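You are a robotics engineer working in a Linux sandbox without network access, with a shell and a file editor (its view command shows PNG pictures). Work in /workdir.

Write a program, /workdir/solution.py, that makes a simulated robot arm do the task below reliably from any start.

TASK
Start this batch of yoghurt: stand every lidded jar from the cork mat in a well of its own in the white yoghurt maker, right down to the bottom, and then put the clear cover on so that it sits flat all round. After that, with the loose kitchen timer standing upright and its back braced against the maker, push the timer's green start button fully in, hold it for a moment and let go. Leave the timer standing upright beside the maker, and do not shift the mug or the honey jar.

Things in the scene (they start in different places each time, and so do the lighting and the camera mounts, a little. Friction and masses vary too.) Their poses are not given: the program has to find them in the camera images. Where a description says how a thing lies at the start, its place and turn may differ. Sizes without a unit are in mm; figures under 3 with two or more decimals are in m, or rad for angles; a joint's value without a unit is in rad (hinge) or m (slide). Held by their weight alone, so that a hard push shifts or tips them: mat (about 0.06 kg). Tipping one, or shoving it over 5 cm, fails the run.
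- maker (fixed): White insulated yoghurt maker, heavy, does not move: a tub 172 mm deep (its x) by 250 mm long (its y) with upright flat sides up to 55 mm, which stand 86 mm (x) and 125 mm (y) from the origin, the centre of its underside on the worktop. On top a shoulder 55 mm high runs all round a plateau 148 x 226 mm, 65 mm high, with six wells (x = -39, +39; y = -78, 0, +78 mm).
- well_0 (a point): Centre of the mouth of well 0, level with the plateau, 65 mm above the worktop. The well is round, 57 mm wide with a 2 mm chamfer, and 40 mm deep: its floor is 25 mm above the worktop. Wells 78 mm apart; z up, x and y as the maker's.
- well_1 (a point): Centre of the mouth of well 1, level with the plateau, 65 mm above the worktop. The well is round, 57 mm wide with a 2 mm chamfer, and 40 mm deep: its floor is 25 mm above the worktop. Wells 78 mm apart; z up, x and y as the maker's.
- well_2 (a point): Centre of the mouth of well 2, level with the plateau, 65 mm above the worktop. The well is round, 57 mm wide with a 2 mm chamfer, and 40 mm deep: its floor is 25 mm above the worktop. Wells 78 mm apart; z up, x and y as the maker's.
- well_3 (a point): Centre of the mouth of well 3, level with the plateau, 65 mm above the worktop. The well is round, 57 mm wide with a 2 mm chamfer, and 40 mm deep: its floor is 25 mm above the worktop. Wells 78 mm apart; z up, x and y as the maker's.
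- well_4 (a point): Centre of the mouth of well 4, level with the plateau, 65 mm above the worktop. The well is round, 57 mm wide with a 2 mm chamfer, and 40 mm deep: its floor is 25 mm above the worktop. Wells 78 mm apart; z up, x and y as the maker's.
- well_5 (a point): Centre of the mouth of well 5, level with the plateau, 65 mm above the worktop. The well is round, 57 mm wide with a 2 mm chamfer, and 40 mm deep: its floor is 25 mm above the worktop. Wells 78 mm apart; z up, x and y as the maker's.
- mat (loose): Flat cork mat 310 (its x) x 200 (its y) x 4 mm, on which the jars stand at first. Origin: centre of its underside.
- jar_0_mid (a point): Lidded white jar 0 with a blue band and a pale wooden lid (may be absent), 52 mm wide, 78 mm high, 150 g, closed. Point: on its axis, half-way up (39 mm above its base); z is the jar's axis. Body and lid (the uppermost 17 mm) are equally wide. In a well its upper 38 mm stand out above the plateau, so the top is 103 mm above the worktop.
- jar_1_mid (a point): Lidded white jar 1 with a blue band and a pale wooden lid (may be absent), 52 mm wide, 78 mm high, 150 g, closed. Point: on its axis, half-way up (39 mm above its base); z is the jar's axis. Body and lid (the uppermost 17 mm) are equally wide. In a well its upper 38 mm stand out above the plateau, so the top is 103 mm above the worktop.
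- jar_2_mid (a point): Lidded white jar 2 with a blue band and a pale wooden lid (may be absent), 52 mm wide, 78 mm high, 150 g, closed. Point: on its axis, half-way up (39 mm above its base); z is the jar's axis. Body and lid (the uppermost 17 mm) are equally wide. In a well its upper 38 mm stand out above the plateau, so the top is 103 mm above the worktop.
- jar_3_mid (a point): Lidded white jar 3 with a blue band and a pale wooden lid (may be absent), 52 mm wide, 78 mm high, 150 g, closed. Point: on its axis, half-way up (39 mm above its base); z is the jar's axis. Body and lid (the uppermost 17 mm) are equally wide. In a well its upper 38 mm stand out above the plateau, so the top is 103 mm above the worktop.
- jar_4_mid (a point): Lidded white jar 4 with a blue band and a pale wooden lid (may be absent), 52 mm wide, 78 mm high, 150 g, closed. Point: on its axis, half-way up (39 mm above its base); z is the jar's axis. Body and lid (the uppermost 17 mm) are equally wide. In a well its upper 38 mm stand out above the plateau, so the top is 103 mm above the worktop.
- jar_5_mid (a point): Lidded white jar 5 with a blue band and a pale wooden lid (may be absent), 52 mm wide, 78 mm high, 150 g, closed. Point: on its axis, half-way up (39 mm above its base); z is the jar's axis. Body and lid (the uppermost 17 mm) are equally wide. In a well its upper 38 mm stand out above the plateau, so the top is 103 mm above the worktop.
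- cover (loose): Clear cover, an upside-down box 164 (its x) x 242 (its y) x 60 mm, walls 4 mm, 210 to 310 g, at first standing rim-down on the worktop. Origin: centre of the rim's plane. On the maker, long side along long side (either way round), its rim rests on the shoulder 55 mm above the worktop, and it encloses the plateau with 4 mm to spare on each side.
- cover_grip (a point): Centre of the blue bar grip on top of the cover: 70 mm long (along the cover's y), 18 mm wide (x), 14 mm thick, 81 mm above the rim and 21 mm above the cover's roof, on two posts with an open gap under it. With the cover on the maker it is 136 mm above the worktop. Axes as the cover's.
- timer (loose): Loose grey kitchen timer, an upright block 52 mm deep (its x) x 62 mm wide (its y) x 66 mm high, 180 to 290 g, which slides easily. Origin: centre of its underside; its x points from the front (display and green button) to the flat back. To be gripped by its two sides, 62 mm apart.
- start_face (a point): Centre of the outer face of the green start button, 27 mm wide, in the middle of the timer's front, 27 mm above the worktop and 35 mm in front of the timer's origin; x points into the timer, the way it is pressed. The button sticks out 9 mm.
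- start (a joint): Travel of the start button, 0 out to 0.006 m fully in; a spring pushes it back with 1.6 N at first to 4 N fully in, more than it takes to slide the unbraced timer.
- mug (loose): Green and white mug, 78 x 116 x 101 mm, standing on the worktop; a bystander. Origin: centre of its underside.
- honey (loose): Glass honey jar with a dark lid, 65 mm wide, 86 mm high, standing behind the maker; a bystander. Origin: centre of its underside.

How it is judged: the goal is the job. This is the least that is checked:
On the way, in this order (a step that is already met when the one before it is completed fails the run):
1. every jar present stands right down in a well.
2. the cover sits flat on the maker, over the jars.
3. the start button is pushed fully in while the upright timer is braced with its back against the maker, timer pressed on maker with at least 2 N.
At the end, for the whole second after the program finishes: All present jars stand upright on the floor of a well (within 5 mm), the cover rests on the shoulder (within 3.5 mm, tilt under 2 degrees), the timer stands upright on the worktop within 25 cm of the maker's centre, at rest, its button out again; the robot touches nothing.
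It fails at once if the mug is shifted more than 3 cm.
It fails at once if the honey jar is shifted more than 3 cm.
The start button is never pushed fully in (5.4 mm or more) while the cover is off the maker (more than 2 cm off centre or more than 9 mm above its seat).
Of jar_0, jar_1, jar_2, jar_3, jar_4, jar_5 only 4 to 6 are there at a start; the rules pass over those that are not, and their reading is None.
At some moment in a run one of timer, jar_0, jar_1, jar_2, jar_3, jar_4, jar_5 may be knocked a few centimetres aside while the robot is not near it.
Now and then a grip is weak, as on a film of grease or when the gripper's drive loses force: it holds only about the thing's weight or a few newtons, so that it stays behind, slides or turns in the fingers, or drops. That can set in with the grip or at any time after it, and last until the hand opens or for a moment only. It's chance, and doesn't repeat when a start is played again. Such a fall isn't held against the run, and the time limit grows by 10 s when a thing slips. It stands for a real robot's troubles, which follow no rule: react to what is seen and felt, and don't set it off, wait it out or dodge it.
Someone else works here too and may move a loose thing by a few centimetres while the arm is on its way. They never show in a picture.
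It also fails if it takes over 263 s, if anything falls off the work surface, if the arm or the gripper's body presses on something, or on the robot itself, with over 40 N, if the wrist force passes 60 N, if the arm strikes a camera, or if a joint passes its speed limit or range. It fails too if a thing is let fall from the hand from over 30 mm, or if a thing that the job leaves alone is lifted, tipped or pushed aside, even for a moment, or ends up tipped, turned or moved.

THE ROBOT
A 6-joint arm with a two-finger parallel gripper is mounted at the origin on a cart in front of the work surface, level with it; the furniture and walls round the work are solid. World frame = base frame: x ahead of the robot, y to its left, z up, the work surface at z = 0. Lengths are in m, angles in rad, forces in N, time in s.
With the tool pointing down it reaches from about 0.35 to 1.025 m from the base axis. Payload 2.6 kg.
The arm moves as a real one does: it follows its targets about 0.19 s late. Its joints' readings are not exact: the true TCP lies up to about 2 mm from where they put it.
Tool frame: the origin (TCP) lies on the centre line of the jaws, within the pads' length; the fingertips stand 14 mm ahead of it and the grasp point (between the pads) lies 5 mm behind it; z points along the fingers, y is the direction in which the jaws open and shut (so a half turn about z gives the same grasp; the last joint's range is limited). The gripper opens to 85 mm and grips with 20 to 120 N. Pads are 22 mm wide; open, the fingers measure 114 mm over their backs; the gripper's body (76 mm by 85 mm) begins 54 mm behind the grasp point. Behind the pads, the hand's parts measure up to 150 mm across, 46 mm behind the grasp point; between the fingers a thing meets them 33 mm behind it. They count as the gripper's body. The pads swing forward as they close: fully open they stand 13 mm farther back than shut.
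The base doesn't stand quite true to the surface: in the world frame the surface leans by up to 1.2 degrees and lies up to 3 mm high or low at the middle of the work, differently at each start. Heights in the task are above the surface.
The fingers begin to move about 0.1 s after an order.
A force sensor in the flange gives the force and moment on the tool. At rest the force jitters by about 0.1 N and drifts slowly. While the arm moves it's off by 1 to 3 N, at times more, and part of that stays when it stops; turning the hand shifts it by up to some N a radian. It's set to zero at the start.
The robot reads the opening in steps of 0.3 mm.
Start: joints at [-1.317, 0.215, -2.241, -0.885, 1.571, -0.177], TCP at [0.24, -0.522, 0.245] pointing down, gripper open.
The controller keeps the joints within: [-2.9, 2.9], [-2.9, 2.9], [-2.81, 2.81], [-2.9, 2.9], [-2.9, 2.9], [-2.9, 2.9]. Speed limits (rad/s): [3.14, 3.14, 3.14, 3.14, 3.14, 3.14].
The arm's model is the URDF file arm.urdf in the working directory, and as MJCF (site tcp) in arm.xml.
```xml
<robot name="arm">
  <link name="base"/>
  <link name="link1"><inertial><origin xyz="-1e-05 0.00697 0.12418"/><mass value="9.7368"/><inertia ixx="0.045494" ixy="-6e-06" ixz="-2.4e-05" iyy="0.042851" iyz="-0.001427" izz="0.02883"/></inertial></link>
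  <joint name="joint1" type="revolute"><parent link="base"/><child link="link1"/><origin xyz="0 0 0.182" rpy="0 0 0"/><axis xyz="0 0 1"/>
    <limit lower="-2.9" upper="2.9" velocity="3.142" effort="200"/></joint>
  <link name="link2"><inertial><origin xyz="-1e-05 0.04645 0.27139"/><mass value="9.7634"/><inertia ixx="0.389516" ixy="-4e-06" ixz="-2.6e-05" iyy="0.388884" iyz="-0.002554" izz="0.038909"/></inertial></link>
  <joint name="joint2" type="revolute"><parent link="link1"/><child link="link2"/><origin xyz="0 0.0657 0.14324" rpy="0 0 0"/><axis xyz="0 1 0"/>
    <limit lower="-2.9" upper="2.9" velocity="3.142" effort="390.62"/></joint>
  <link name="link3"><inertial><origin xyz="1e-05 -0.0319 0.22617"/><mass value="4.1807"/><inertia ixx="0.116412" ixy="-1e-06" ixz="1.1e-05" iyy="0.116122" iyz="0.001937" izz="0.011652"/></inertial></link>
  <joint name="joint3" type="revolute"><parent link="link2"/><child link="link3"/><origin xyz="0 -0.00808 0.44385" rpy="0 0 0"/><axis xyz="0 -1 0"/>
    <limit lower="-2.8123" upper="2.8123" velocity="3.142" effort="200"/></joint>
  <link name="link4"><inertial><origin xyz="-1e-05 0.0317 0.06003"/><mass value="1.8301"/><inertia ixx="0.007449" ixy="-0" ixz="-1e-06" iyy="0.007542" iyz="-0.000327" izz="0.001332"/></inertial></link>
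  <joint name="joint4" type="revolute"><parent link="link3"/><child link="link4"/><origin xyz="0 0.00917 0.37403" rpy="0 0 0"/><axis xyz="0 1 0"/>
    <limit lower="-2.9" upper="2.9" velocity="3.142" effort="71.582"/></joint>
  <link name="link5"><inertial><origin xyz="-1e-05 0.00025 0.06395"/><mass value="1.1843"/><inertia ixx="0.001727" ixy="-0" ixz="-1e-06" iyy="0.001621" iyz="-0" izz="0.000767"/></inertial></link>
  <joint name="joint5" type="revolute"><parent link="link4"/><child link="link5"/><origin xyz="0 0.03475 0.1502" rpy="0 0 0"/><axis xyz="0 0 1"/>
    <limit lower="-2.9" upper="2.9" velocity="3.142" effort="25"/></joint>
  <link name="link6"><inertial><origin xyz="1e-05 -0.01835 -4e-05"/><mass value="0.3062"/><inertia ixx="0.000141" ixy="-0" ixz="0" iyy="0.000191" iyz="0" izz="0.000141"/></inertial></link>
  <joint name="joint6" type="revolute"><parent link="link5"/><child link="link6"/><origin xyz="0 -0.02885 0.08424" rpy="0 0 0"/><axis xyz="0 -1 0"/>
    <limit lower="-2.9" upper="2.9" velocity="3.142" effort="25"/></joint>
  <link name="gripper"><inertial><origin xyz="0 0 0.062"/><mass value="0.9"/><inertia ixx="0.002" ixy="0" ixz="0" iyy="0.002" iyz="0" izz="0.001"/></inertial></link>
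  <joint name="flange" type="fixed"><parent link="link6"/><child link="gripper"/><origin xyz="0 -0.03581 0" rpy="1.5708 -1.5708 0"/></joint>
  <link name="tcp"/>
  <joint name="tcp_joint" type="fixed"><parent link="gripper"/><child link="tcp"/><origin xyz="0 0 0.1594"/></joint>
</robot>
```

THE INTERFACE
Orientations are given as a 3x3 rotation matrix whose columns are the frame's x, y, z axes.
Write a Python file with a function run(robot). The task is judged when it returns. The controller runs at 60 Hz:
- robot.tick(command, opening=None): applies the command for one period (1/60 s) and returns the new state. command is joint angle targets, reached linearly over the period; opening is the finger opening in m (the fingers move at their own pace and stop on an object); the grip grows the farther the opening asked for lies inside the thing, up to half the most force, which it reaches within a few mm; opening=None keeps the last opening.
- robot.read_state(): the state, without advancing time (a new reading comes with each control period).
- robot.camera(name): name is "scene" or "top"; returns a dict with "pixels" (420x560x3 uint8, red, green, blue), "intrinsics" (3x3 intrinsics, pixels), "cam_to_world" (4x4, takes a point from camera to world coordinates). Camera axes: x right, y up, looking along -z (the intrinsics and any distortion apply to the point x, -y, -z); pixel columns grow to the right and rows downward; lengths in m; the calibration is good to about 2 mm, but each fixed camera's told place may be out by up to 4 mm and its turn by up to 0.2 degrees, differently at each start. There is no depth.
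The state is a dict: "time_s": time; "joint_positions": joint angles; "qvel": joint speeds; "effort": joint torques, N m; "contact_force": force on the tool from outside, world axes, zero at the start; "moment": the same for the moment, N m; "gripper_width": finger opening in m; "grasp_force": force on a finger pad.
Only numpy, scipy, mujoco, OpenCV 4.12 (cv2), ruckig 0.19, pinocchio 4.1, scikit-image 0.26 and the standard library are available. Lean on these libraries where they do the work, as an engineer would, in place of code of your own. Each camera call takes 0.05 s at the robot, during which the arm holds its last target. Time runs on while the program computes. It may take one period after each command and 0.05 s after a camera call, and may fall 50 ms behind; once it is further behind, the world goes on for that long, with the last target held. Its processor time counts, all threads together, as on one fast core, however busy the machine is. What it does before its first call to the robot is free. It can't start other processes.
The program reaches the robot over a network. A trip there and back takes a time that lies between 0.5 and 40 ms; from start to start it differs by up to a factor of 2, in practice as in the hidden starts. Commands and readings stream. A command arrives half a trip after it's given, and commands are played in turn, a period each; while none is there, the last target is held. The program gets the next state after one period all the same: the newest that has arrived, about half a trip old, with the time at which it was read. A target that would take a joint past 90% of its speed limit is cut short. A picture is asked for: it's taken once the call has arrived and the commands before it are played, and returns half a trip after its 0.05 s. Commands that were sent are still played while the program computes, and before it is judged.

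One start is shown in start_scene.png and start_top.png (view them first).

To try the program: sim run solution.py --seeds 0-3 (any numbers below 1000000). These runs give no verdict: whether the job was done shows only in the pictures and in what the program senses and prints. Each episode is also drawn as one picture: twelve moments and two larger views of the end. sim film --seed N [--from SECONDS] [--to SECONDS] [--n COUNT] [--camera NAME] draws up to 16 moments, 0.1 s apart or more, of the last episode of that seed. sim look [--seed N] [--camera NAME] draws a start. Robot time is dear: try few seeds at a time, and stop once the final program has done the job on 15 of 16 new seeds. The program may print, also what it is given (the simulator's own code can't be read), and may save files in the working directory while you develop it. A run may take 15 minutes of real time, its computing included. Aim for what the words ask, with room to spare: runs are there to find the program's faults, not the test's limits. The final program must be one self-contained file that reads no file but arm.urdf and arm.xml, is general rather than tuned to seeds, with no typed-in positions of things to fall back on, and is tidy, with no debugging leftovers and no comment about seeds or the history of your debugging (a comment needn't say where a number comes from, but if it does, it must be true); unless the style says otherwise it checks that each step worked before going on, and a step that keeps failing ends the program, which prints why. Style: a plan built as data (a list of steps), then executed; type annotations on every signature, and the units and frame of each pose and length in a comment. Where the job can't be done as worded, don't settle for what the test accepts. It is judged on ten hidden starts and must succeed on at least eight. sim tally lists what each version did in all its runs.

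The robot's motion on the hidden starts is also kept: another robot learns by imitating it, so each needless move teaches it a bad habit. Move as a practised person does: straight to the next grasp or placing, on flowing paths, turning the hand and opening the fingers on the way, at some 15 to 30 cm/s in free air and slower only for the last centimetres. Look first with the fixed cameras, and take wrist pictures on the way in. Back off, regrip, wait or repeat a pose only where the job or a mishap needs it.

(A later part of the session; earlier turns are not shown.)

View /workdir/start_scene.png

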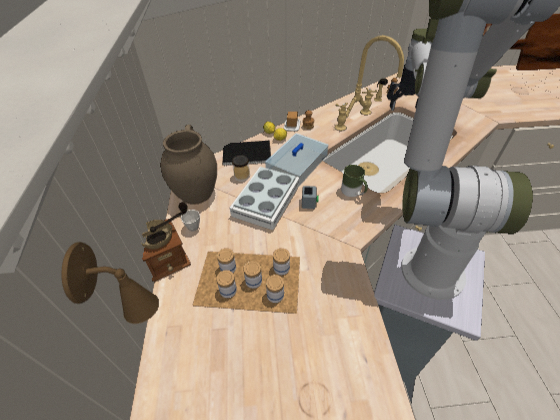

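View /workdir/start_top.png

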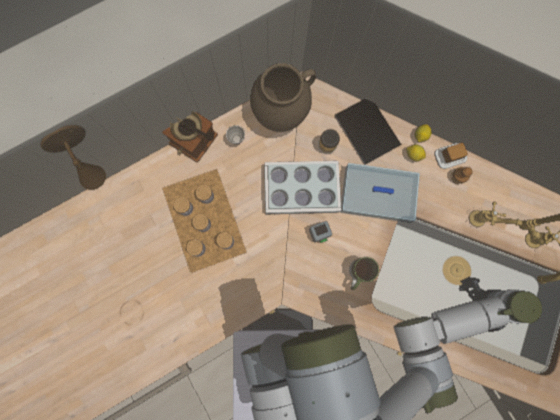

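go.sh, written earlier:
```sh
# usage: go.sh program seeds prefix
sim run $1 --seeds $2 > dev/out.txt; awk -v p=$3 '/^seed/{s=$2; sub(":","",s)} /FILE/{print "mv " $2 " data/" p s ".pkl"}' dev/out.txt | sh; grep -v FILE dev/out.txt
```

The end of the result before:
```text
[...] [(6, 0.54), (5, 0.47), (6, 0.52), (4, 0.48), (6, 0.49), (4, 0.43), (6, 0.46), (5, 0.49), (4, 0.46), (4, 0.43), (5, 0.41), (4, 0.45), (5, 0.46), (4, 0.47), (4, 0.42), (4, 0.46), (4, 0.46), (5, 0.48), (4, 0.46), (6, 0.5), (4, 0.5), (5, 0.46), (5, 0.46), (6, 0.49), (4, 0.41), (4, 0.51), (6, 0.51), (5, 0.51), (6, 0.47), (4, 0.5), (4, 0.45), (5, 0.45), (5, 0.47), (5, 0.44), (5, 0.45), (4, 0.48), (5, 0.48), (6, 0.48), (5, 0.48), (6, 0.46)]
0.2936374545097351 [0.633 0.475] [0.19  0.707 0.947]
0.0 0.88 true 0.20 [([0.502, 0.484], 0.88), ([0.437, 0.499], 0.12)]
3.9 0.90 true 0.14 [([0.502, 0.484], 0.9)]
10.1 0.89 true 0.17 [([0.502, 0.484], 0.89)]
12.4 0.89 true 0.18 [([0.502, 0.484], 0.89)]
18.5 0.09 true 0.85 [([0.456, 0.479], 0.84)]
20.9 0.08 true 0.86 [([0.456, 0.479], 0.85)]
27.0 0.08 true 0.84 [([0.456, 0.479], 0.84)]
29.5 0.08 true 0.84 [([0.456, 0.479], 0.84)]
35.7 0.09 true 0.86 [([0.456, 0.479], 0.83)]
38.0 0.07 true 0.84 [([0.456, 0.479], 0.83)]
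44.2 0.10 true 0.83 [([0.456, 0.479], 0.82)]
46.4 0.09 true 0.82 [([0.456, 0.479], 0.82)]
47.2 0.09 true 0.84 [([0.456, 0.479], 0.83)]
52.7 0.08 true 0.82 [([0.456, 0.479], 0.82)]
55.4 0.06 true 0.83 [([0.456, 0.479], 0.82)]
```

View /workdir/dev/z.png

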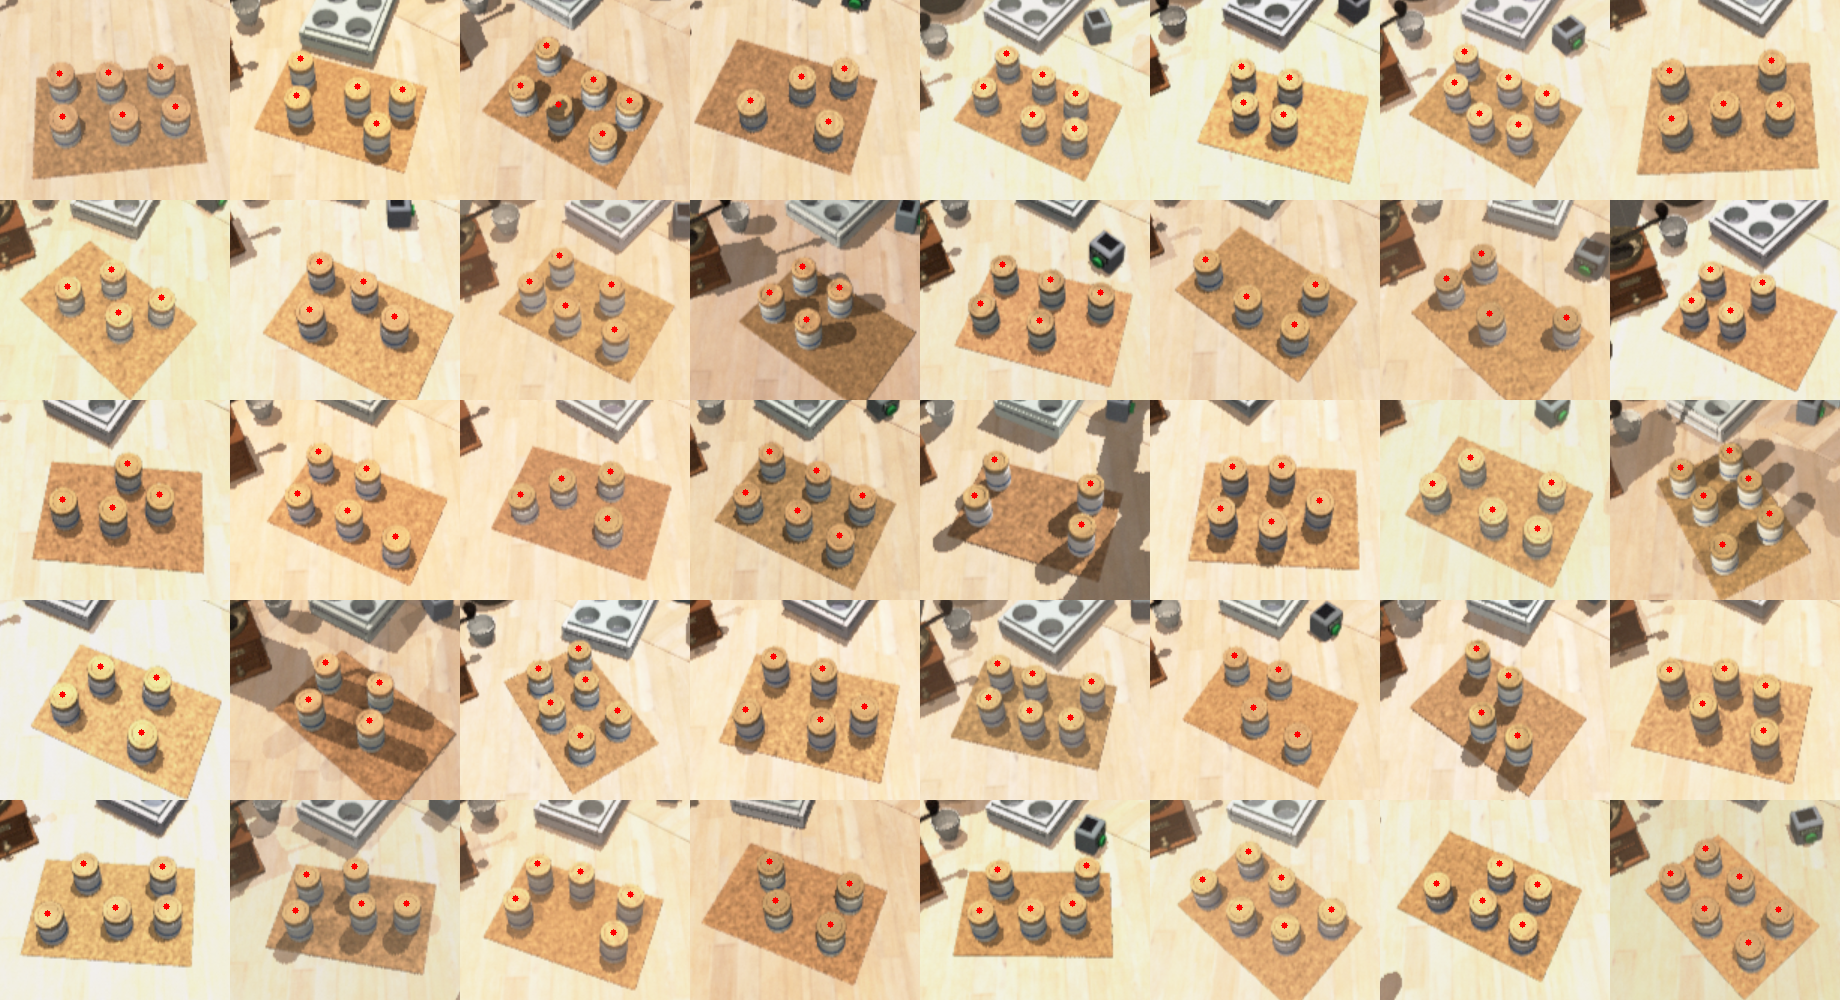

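```bash
cd /workdir && sim run solution.py --seeds 210-213 | grep -v drawn; sim run solution.py --seeds 214-217 | grep -v drawn; ls -t pics | head -8
```

```text
seed 210: ran (57.15 s, 0.26 s of it while the program computed)
  peaks (forces smoothed over 0.04 s; joint_speed as a share of its limit): {'wrist_N': 20.43, 'joint_speed': 0.59}; upsets: ['cover was moved 23 mm at 36.7 s', 'jar_0 knocked at 39.6 s']
  printed:
    load jar 2: the thing slipped from the hand
    The yoghurt maker is loaded, covered and started.
seed 211: ran (60.54 s, 0.21 s of it while the program computed)
  peaks (forces smoothed over 0.04 s; joint_speed as a share of its limit): {'wrist_N': 22.25, 'joint_speed': 0.6}; upsets: ['cover was moved 22 mm at 8.6 s', 'jar_5 knocked at 33.2 s']
  printed:
    The yoghurt maker is loaded, covered and started.
seed 212: ran (79.43 s, 0.24 s of it while the program computed)
  peaks (forces smoothed over 0.04 s; joint_speed as a share of its limit): {'wrist_N': 21.73, 'joint_speed': 0.57}
  printed:
    load jar 2: the thing slipped from the hand
    load jar 3: the thing slipped from the hand
    The yoghurt maker is loaded, covered and started.
seed 213: ran (53.78 s, 0.24 s of it while the program computed)
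  peaks (forces smoothed over 0.04 s; joint_speed as a share of its limit): {'wrist_N': 19.71, 'joint_speed': 0.59}
  printed:
    The yoghurt maker is loaded, covered and started.
4 run
seed 214: ran (65.05 s, 0.23 s of it while the program computed)
  peaks (forces smoothed over 0.04 s; joint_speed as a share of its limit): {'wrist_N': 30.51, 'joint_speed': 0.6}; upsets: ['jar_5 knocked at 20.9 s', 'cover was moved 24 mm at 40.8 s']
  printed:
    put the cover on: the thing slipped from the hand
    The yoghurt maker is loaded, covered and started.
seed 215: ran (65.89 s, 0.25 s of it while the program computed)
  peaks (forces smoothed over 0.04 s; joint_speed as a share of its limit): {'wrist_N': 19.74, 'joint_speed': 0.58}; upsets: ['cover was moved 25 mm at 6.6 s', 'timer knocked at 51.8 s']
  printed:
    The yoghurt maker is loaded, covered and started.
seed 216: ran (93.22 s, 1.08 s of it while the program computed)
  peaks (forces smoothed over 0.04 s; joint_speed as a share of its limit): {'wrist_N': 44.86, 'joint_speed': 0.65}; upsets: ['jar_5 knocked at 17.1 s', 'cover was moved 17 mm at 40.9 s']
  printed:
    load jar 4: the jar does not find its way into the well
    load jar 4: the fingers came down on something
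    load jar 4: what was lost cannot be seen anywhere
    The yoghurt maker is loaded, covered and started.
seed 217: ran (70.02 s, 0.27 s of it while the program computed)
  peaks (forces smoothed over 0.04 s; joint_speed as a share of its limit): {'wrist_N': 20.44, 'joint_speed': 0.6}; upsets: ['timer knocked at 19.3 s']
  printed:
    The yoghurt maker is loaded, covered and started.
4 run
film_77_217.png
film_77_216.png
film_77_215.png
film_77_214.png
film_73_213.png
film_73_212.png
film_73_211.png
film_73_210.png
```

View /workdir/pics/film_77_216.png

```bash
cd /workdir && sim film --seed 216 --from 26 --to 44 --n 16; sim tally | tail -4
```

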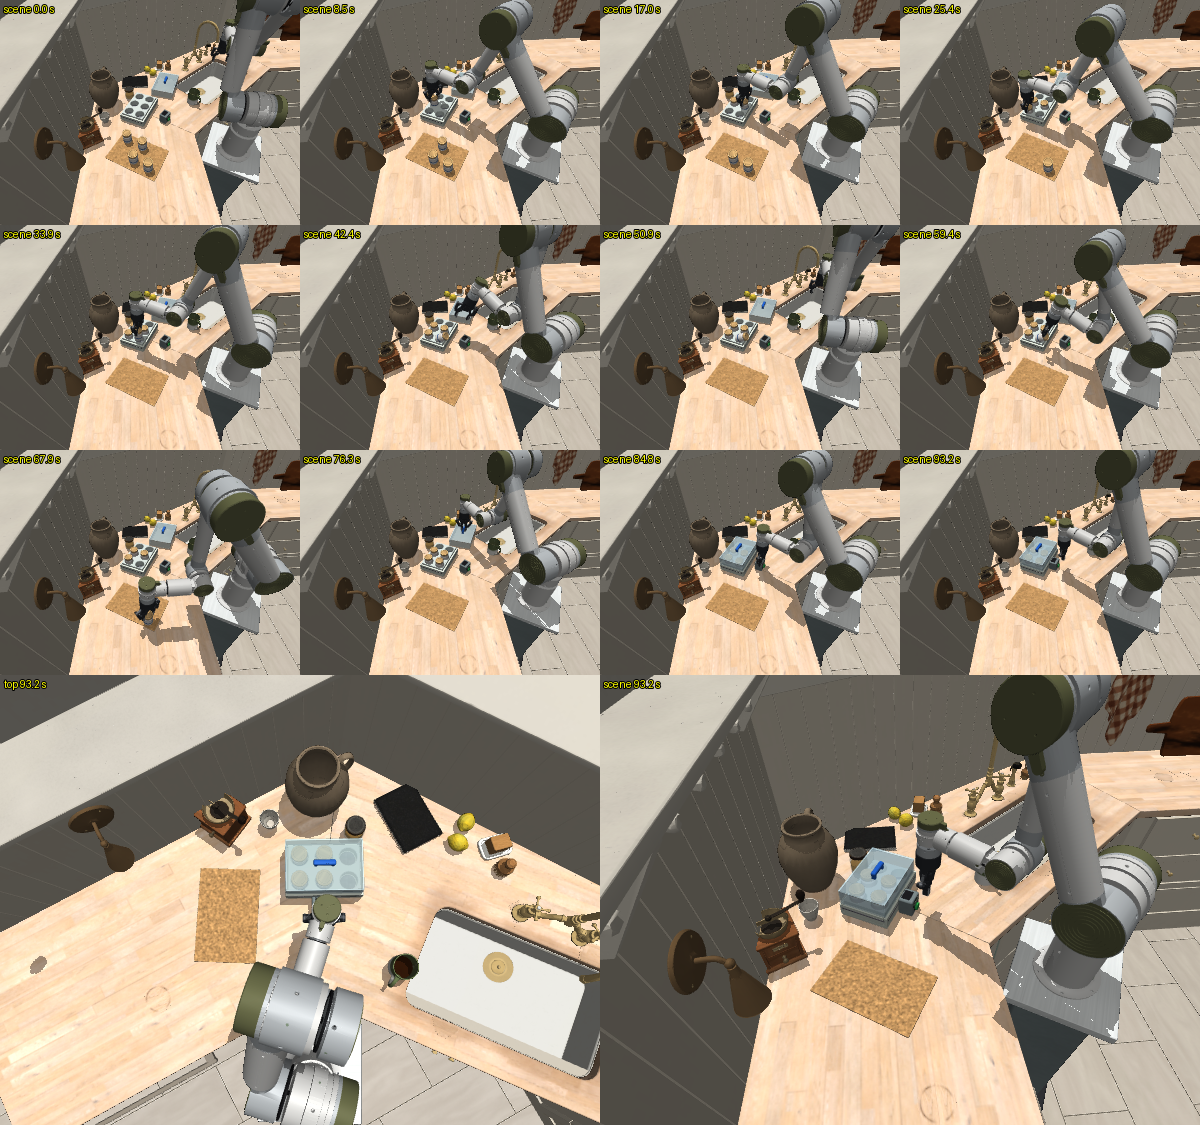

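```text
picture: /workdir/pics/part_2_216.png
version 10, dev/x.py: 2 runs, on seeds 15-16; peak wrist force 14 N, highest fall 103 mm, largest shift of a thing to be left alone 0 mm
version 11, dev/x.py: 5 runs, on seeds 100-103,203; peak wrist force 26 N, highest fall 0 mm, largest shift of a thing to be left alone 0 mm
version 12, solution.py: 4 runs, on seeds 200-203; peak wrist force 32 N, highest fall 0 mm, largest shift of a thing to be left alone 0 mm
version 13, solution.py as it stands: 8 runs, on seeds 210-217; peak wrist force 45 N, highest fall 1 mm, largest shift of a thing to be left alone 0 mm
```

View /workdir/pics/part_2_216.png

```bash
cd /workdir && sim film --seed 216 --from 44 --to 70 --n 16
```

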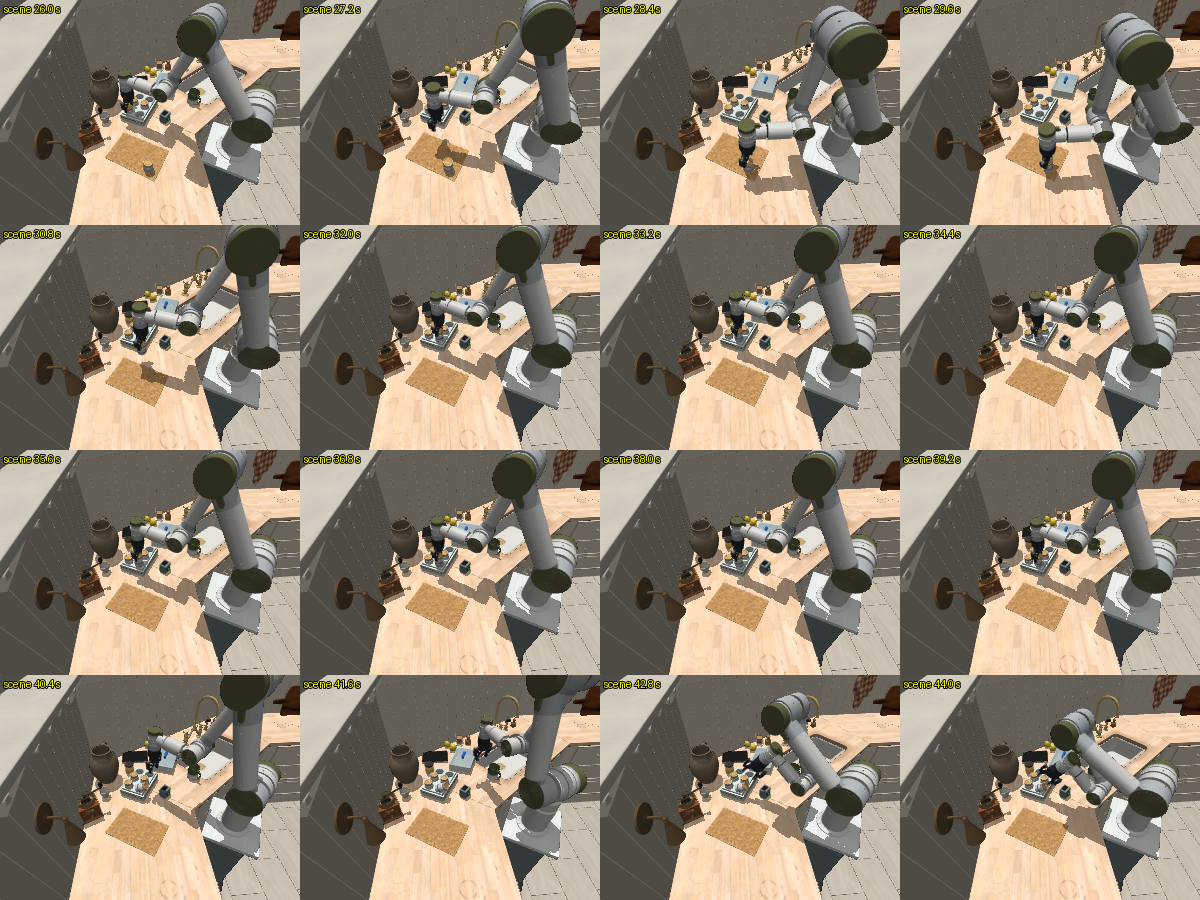

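```text
picture: /workdir/pics/part_3_216.png
```

```bash
cd /workdir && cp pics/part_3_216.png dev/p3.png; sim film --seed 216 --from 29.5 --to 41.5 --n 4 ; sh dev/go.sh dev/x.py 216 v
```

View /workdir/dev/p3.png

```text
picture: /workdir/pics/part_4_216.png
seed 216: ran (44.24 s, 1.95 s of it while the program computed)
  peaks (forces smoothed over 0.04 s; joint_speed as a share of its limit): {'wrist_N': 38.53, 'joint_speed': 0.63}; upsets: ['cover was moved 17 mm at 14.9 s', 'jar_5 knocked at 17.1 s']
  printed:
    0.0 jars 4 tilt [ 0.4 -0.2] maker [635.6 -30.1]
    7.6   contact [-3.9 -9.2] [-11.2   2.2  18.9] z 124.7
    8.4   contact [ 0.4 -1.4] [-7.2  1.8 13.3] z 124.8
    9.1   contact [-3.1 -7. ] [-4.7  1.8  8.4] z 125.1
    9.9   contact [ -8.6 -11.6] [-4.5  1.8  9.1] z 125.2
    11.0   contact [ 0.3 -9.6] [-12.2  -0.7  20.9] z 125.4
    12.2   contact [-0.3  9.7] [-7.9  0.3 18.1] z 125.3
    12.9 load jar 1: the jar does not find its way into the well
    15.6   survey True [] (392 336 4|0 0 0) (479 232 4|0 0 0) (485 328 4|0 0 0) (589 -34 51|17 37 0)
    24.6 e0.1@-28 seat True [ 0.  -0.  -4.4] 
    24.8   moved track_jars [485.5 328.1] [16.9 39.9] 0 deg hand dist 376
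    30.3 load jar 2: the hand ran into something
    32.2   survey False [3] (392 336 4|0 0 0) (480 231 4|0 0 0) (503 368 4|0 0 0)
    34.0   survey False [3] (392 336 4|0 0 0) (480 231 4|0 0 0) (503 368 4|0 0 0)
    34.0 load jar 2: what was lost cannot be seen anywhere
    35.2   survey False [3] (392 336 4|0 0 0) (480 231 4|0 0 0) (503 368 4|0 0 0)
    36.2   survey False [3] (392 336 4|0 0 0) (480 231 4|0 0 0) (503 368 4|0 0 0)
    36.2 load jar 2: what was lost cannot be seen anywhere
    37.4   survey False [3] (392 336 4|0 0 0) (480 231 4|0 0 0) (503 368 4|0 0 0)
    38.3   survey False [3] (392 336 4|0 0 0) (480 231 4|0 0 0) (503 368 4|0 0 0)
    38.3 load jar 2: what was lost cannot be seen anywhere
    39.5   survey False [3] (392 336 4|0 0 0) (480 231 4|0 0 0) (503 368 4|0 0 0)
    40.5   survey False [3] (392 336 4|0 0 0) (480 231 4|0 0 0) (503 368 4|0 0 0)
    40.5 load jar 2: what was lost cannot be seen anywhere
    41.7   survey False [3] (392 336 4|0 0 0) (480 231 4|0 0 0) (503 368 4|0 0 0)
    42.6   survey False [3] (392 336 4|0 0 0) (480 231 4|0 0 0) (503 368 4|0 0 0)
    42.6 load jar 2: what was lost cannot be seen anywhere
    42.6 Stopped: could not load jar 2 in 6 tries
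seed 216 drawn, picture: /workdir/pics/film_78_216.png
1 run
```

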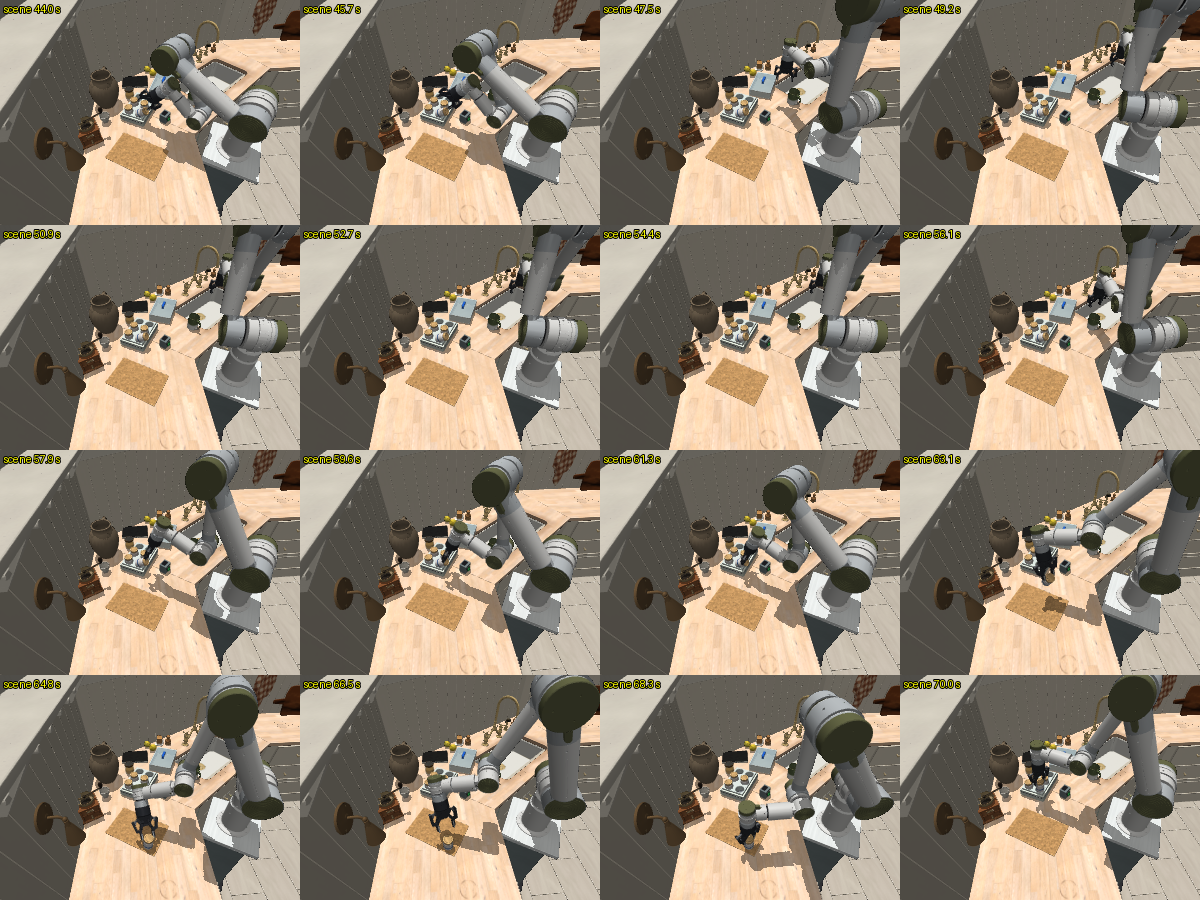

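```bash
cd /workdir && cat dev/a2.py | head -30; python dev/a2.py data/v216.pkl 4 14 dev/y.png; cat > dev/t23.py <<'EOF'
exec(open('dev/lib.py').read())
K,L,S,R=load('v216')
print(K.maker,K.worktop,K.jars)
ims=[]
for s in S[:2]+[s for s in S if 15<s[0]<16]+[s for s in S if 31<s[0]<33]:
    v=view(K,s); c=v.camera.project(K.maker[:3]+.065*UP).astype(int); f=6
    im=cv2.resize(s[2]['pixels'][c[1]-45:c[1]+45,c[0]-50:c[0]+50,::-1],None,fx=f,fy=f,interpolation=cv2.INTER_CUBIC)
    for e in maker_model(None):
        for p in v.camera.project(outer(K.maker,e.points)): cv2.circle(im,tuple(((p-c+(50,45)+.5)*f).astype(int).tolist()),1,(0,0,255),-1)
    ims.append(im); print(s[0],s[1],fit([v],K.maker,maker_model,SLIDE_AND_TURN))
cv2.imwrite('dev/z.png',np.vstack([np.hstack(ims[0::2]),np.hstack(ims[1::2])]))
EOF
python dev/t23.py
```

View /workdir/dev/z.png

View /workdir/dev/y.png

```text
import pickle,numpy as np,sys; sys.path.insert(0,'dev')
from plot import plot
L,S=pickle.load(open(sys.argv[1],'rb')); a,b=map(float,sys.argv[2:4]); L=[l for l in L if a<=l[1]['time_s']<=b]
t=np.array([l[1]['time_s'] for l in L]); c=np.array([l[2] for l in L]); p=np.array([l[3][:3] for l in L]); f=np.array([l[1]['contact_force'] for l in L]); M=np.array([l[1]['moment'] for l in L])
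plot([('z',t,1e3*np.c_[c[:,2],p[:,2]]),('xy',t,1e3*(np.c_[c[:,:2]-p[-1,:2],p[:,:2]-p[-1,:2]]).clip(-.012,.012)),('F',t,f-f[:10].mean(0)),('M',t,M-M[:10].mean(0)),('w',t,[(1e3*l[1]['gripper_width'],1e3*l[4]) for l in L]),('g',t,[l[1]['grasp_force'] for l in L])],sys.argv[4] if len(sys.argv)>4 else 'dev/z.png',H=210)
[ 0.636 -0.03   0.     0.037  0.     0.   ] [ 0.     0.     0.006  0.     0.008 -0.004] [array([0.391, 0.336, 0.004, 0.   , 0.   , 0.   ]), array([0.48 , 0.231, 0.004, 0.   , 0.   , 0.   ]), array([0.485, 0.328, 0.004, 0.   , 0.   , 0.   ]), array([0.585, 0.225, 0.004, 0.   , 0.   , 0.   ])]
0.0 top (array([ 0.636, -0.03 ,  0.   ,  0.037,  0.   ,  0.   ]), 1.0)
0.0 scene (array([ 0.636, -0.03 ,  0.   ,  0.036,  0.   ,  0.   ]), 1.0)
15.5583 top (array([ 0.635, -0.03 ,  0.   ,  0.037,  0.   ,  0.   ]), 0.9223008751869202)
15.5583 scene (array([ 0.636, -0.03 ,  0.   ,  0.036,  0.   ,  0.   ]), 0.8682836294174194)
32.1917 top (array([ 0.635, -0.03 ,  0.   ,  0.037,  0.   ,  0.   ]), 0.9166666865348816)
32.1917 scene (array([ 0.635, -0.03 ,  0.   ,  0.034,  0.   ,  0.   ]), 0.8541666865348816)
```

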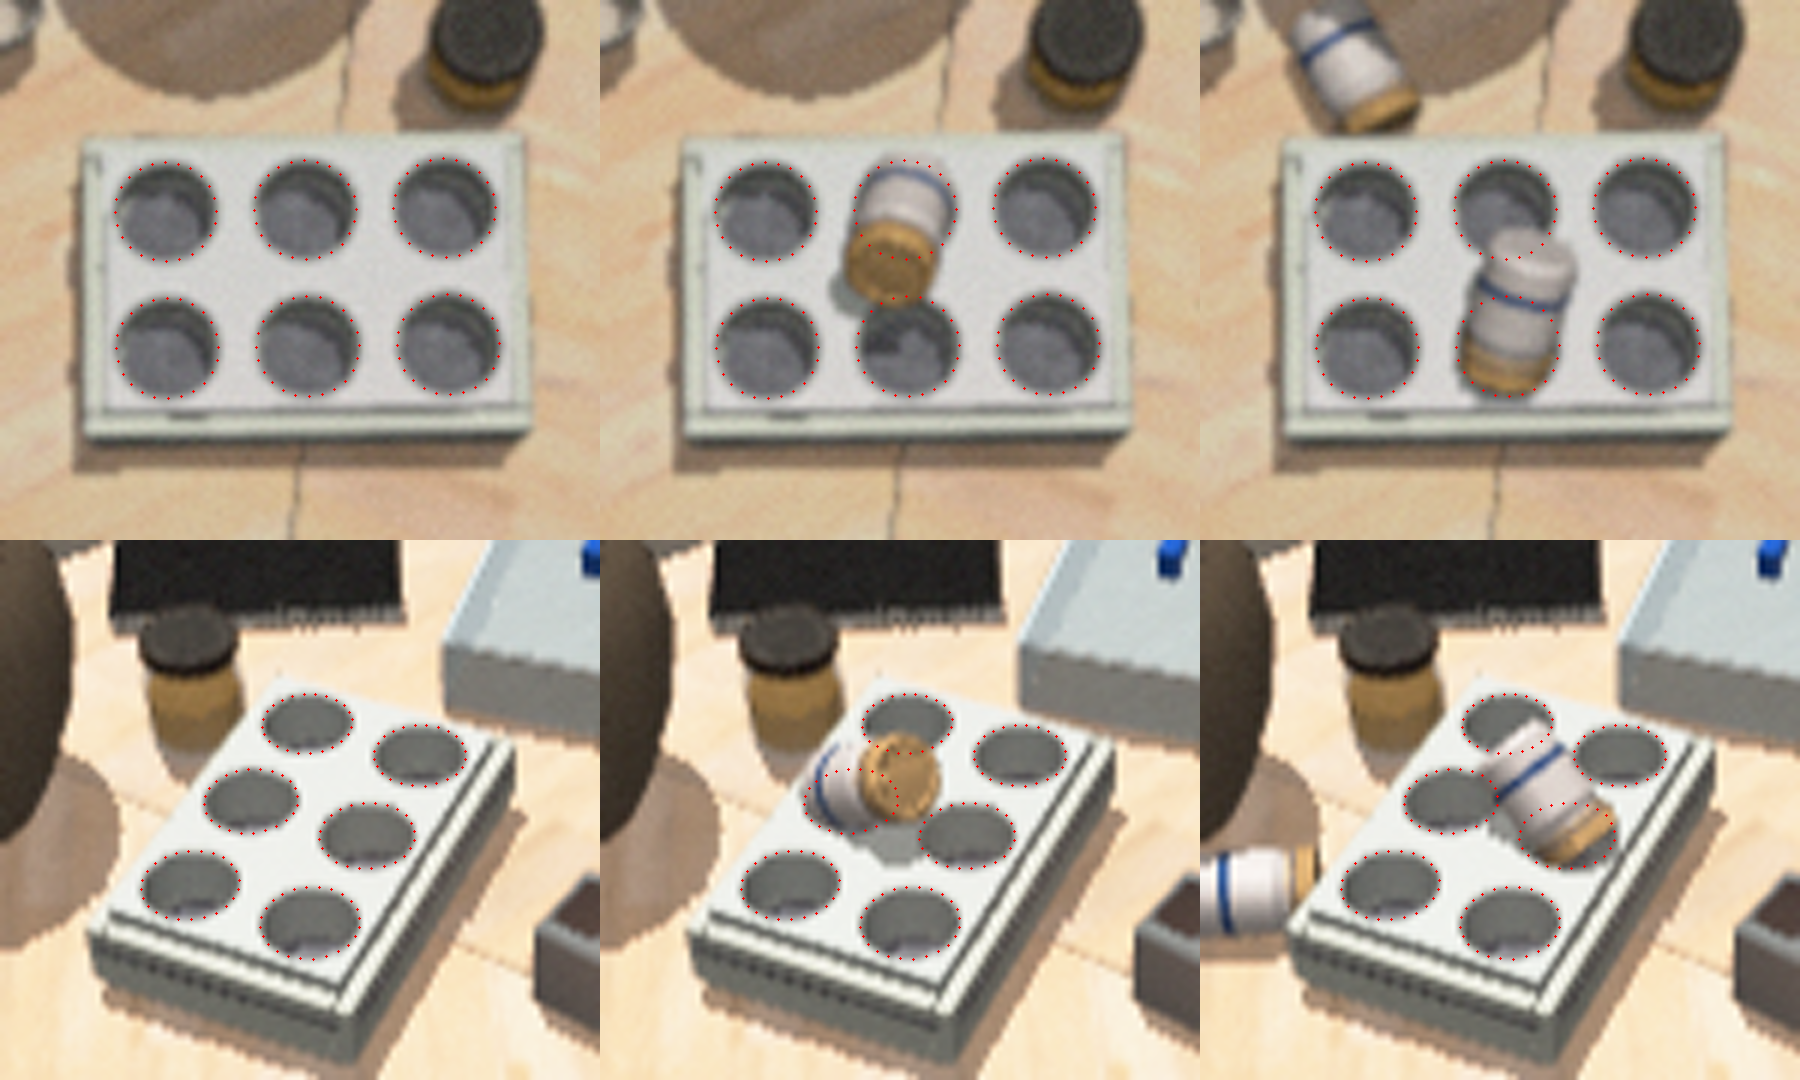

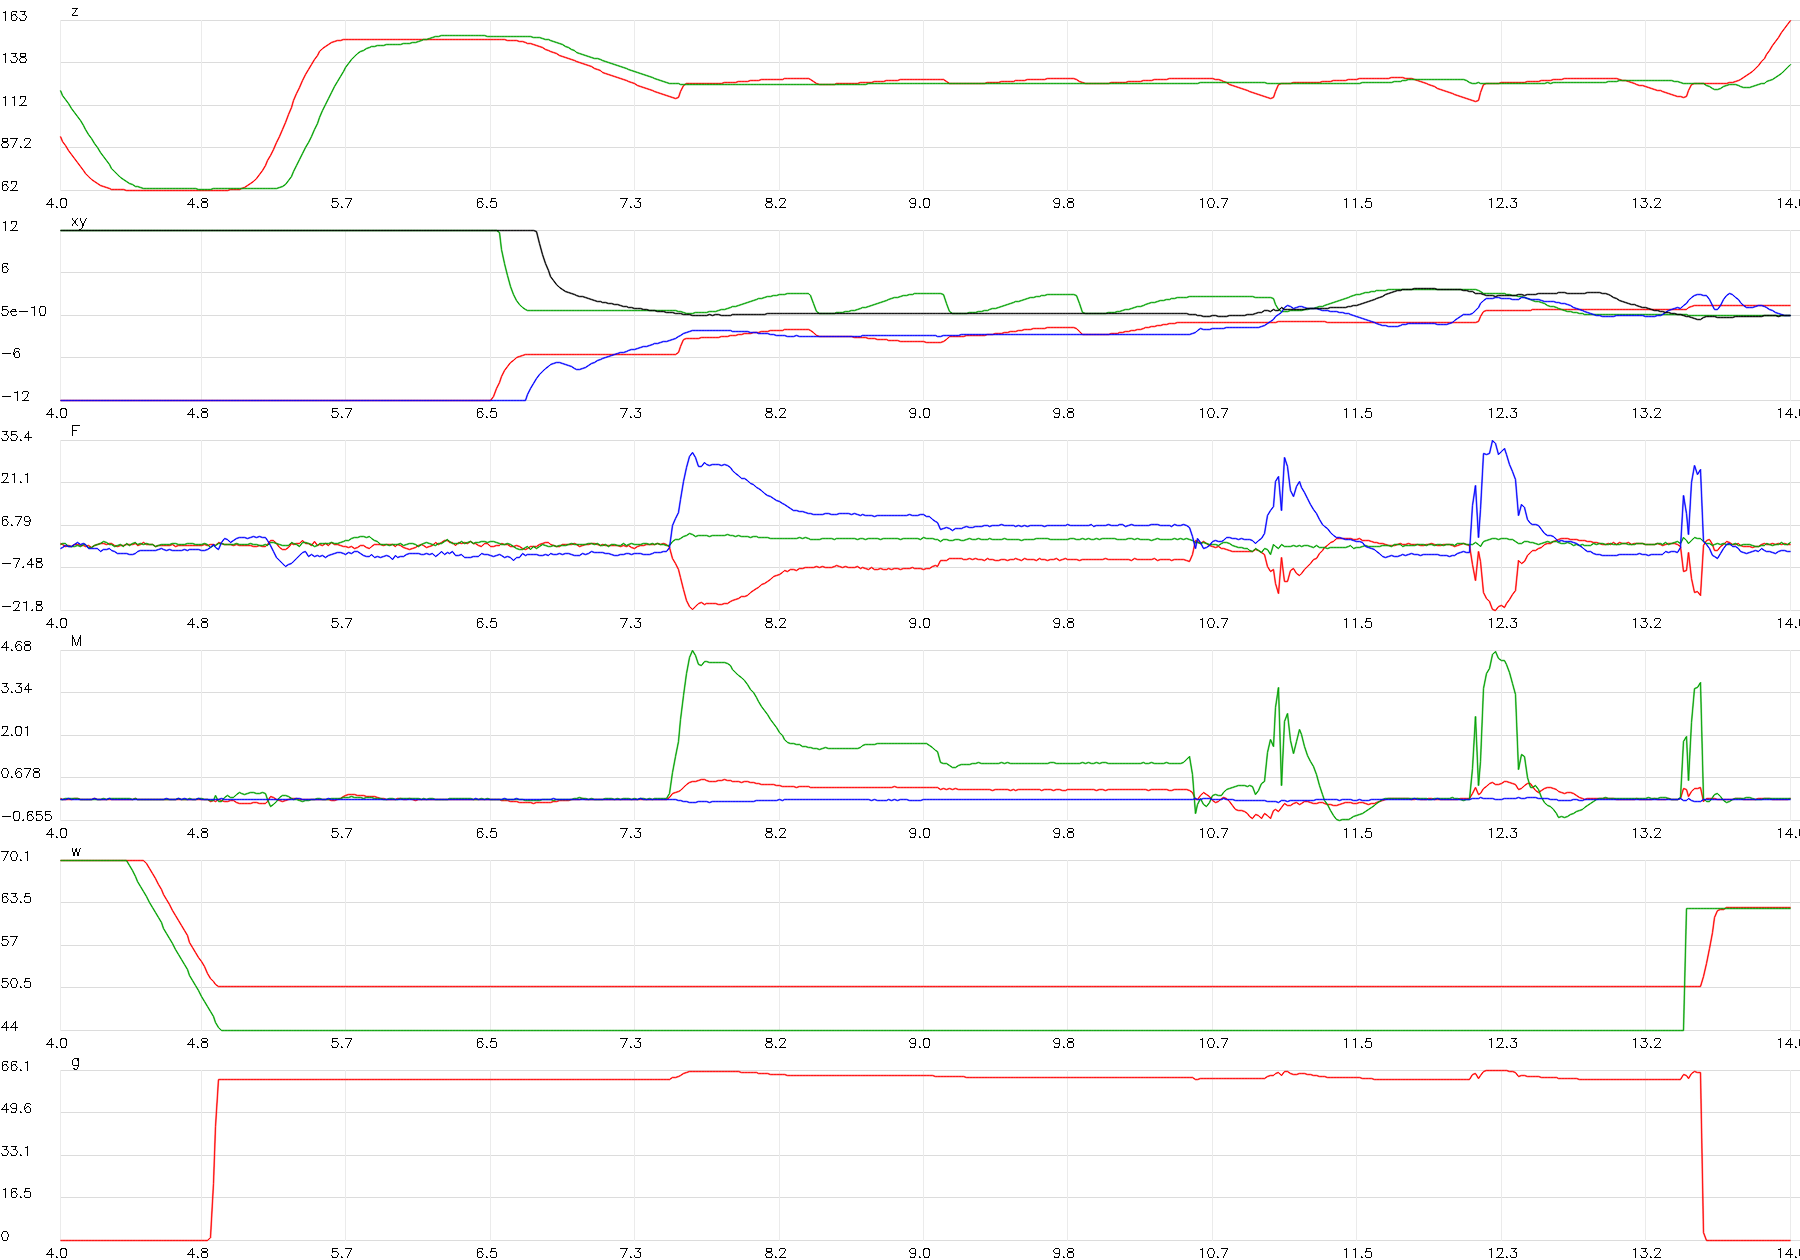

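```bash
cd /workdir && ls data | grep -v '^s[0-9]' | tr '\n' ' '; cat > dev/t24.py <<'EOF'
exec(open('dev/lib.py').read())
import glob
np.set_printoptions(precision=1)
for f in ['v100','v101','v102','v103','v203','v216','r3','r7','r18','r20']:
    if not os.path.exists(f'data/{f}.pkl'): continue
    L,S=pickle.load(open(f'data/{f}.pkl','rb'))
    c=np.array([l[2] for l in L]); p=np.array([l[3] for l in L]); t=np.array([l[1]['time_s'] for l in L]); w=np.array([l[4] for l in L]); ld=np.array([l[6] for l in L])
    idx=np.where((p[:-1,2]>.126)&(p[1:,2]<=.126)&(abs(w[1:]-.044)<.001))[0]
    print(f,*[(1e3*(p[i]-c[i])[:2]) for i in idx])
    # lever arm while pressing
    k=np.where((w==0)&(np.linalg.norm(ld[:,:3],axis=1)>7))[0]
    if len(k):
        Fh=np.array([ld[i,:3]@rotation(p[i]) for i in k]); Mh=np.array([ld[i,3:]@rotation(p[i]) for i in k])
        print('    press F',Fh.mean(0),'M',Mh.mean(0).round(2).tolist(),'lever',-1e3*Mh[:,1].mean()/Fh[:,0].mean())
EOF
python dev/t24.py
cat > dev/t25.py <<'EOF'
import pickle,numpy as np,sys; sys.path.insert(0,'dev')
from plot import plot
L,S=pickle.load(open(sys.argv[1],'rb')); a,b=map(float,sys.argv[2:4]); L=[l for l in L if a<=l[1]['time_s']<=b]
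t=np.array([l[1]['time_s'] for l in L]); c=np.array([l[5] for l in L]); q=np.array([l[1]['joint_positions'] for l in L])
D=12
plot([(f'j{j+1} err mrad, vel',t[D:],np.c_[1e3*(c[:-D,j]-q[D:,j]).clip(-.012,.012),(np.gradient(c[:-D,j])*60*50).clip(-10,10)]) for j in range(5)],'dev/z.png',H=230)
EOF
python dev/t25.py data/v216.pkl 0 12
```

View /workdir/dev/z.png

```text
d11.pkl d13.pkl d14.pkl d15.pkl d16.pkl d9.pkl e1_0.pkl e2_0.pkl r1.pkl r18.pkl r2.pkl r20.pkl r3.pkl r4.pkl r7.pkl v100.pkl v101.pkl v102.pkl v103.pkl v203.pkl v216.pkl v100 [ 1.3 -0.5] [ 0.9 -0. ] [0.6 0.1] [ 2.  -0.3] [1.1 0.1]
    press F [-10.6  -1.1   3.9] M [-0.2, 2.07, -0.03] lever 195.61409468774906
v101 [0.3 0.1] [ 1.  -0.2] [-0.   0.1] [ 0.7 -0. ] [0.1 0.1] [0.1 0.1]
    press F [-10.4   2.4   6.7] M [0.41, 1.92, 0.0] lever 184.72452272227568
v102 [1.  0.2] [0.5 0.1] [ 2.  -0.3] [0.4 0.1] [0.1 0.3]
    press F [10.9  0.2  4.1] M [-0.0, -2.11, 0.02] lever 193.94709492744857
v103 [0.2 0. ] [ 0.6 -0.2] [ 0.3 -0.3] [ 1.3 -0.2]
    press F [-10.6   3.3   6.9] M [0.66, 1.94, 0.01] lever 182.70885397776905
v203 [ 0.7 -0.2] [ 1.3 -0.3] [ 1.2 -0. ] [ 1.6 -0.1] [0.6 0.2] [1.8 0.3]
    press F [-11.1  -2.7   3.9] M [-0.62, 2.11, -0.04] lever 190.56051195580525
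v216 [ 1.7 -0.1] [ 1.1 -0.1] [0.2 0.1] [1.  0.5]
r3
    press F [-8.7  1.5  1.9] M [0.35, 1.64, 0.04] lever 188.81405790220737
r7
    press F [-10.6   1.1   1.1] M [0.23, 2.13, 0.01] lever 200.97788393531317
r18
    press F [-10.7  -1.    4.1] M [-0.25, 2.0, -0.03] lever 187.7935054236002
r20
    press F [-10.8   2.5   4.5] M [0.5, 2.1, -0.02] lever 194.16132407066308
```

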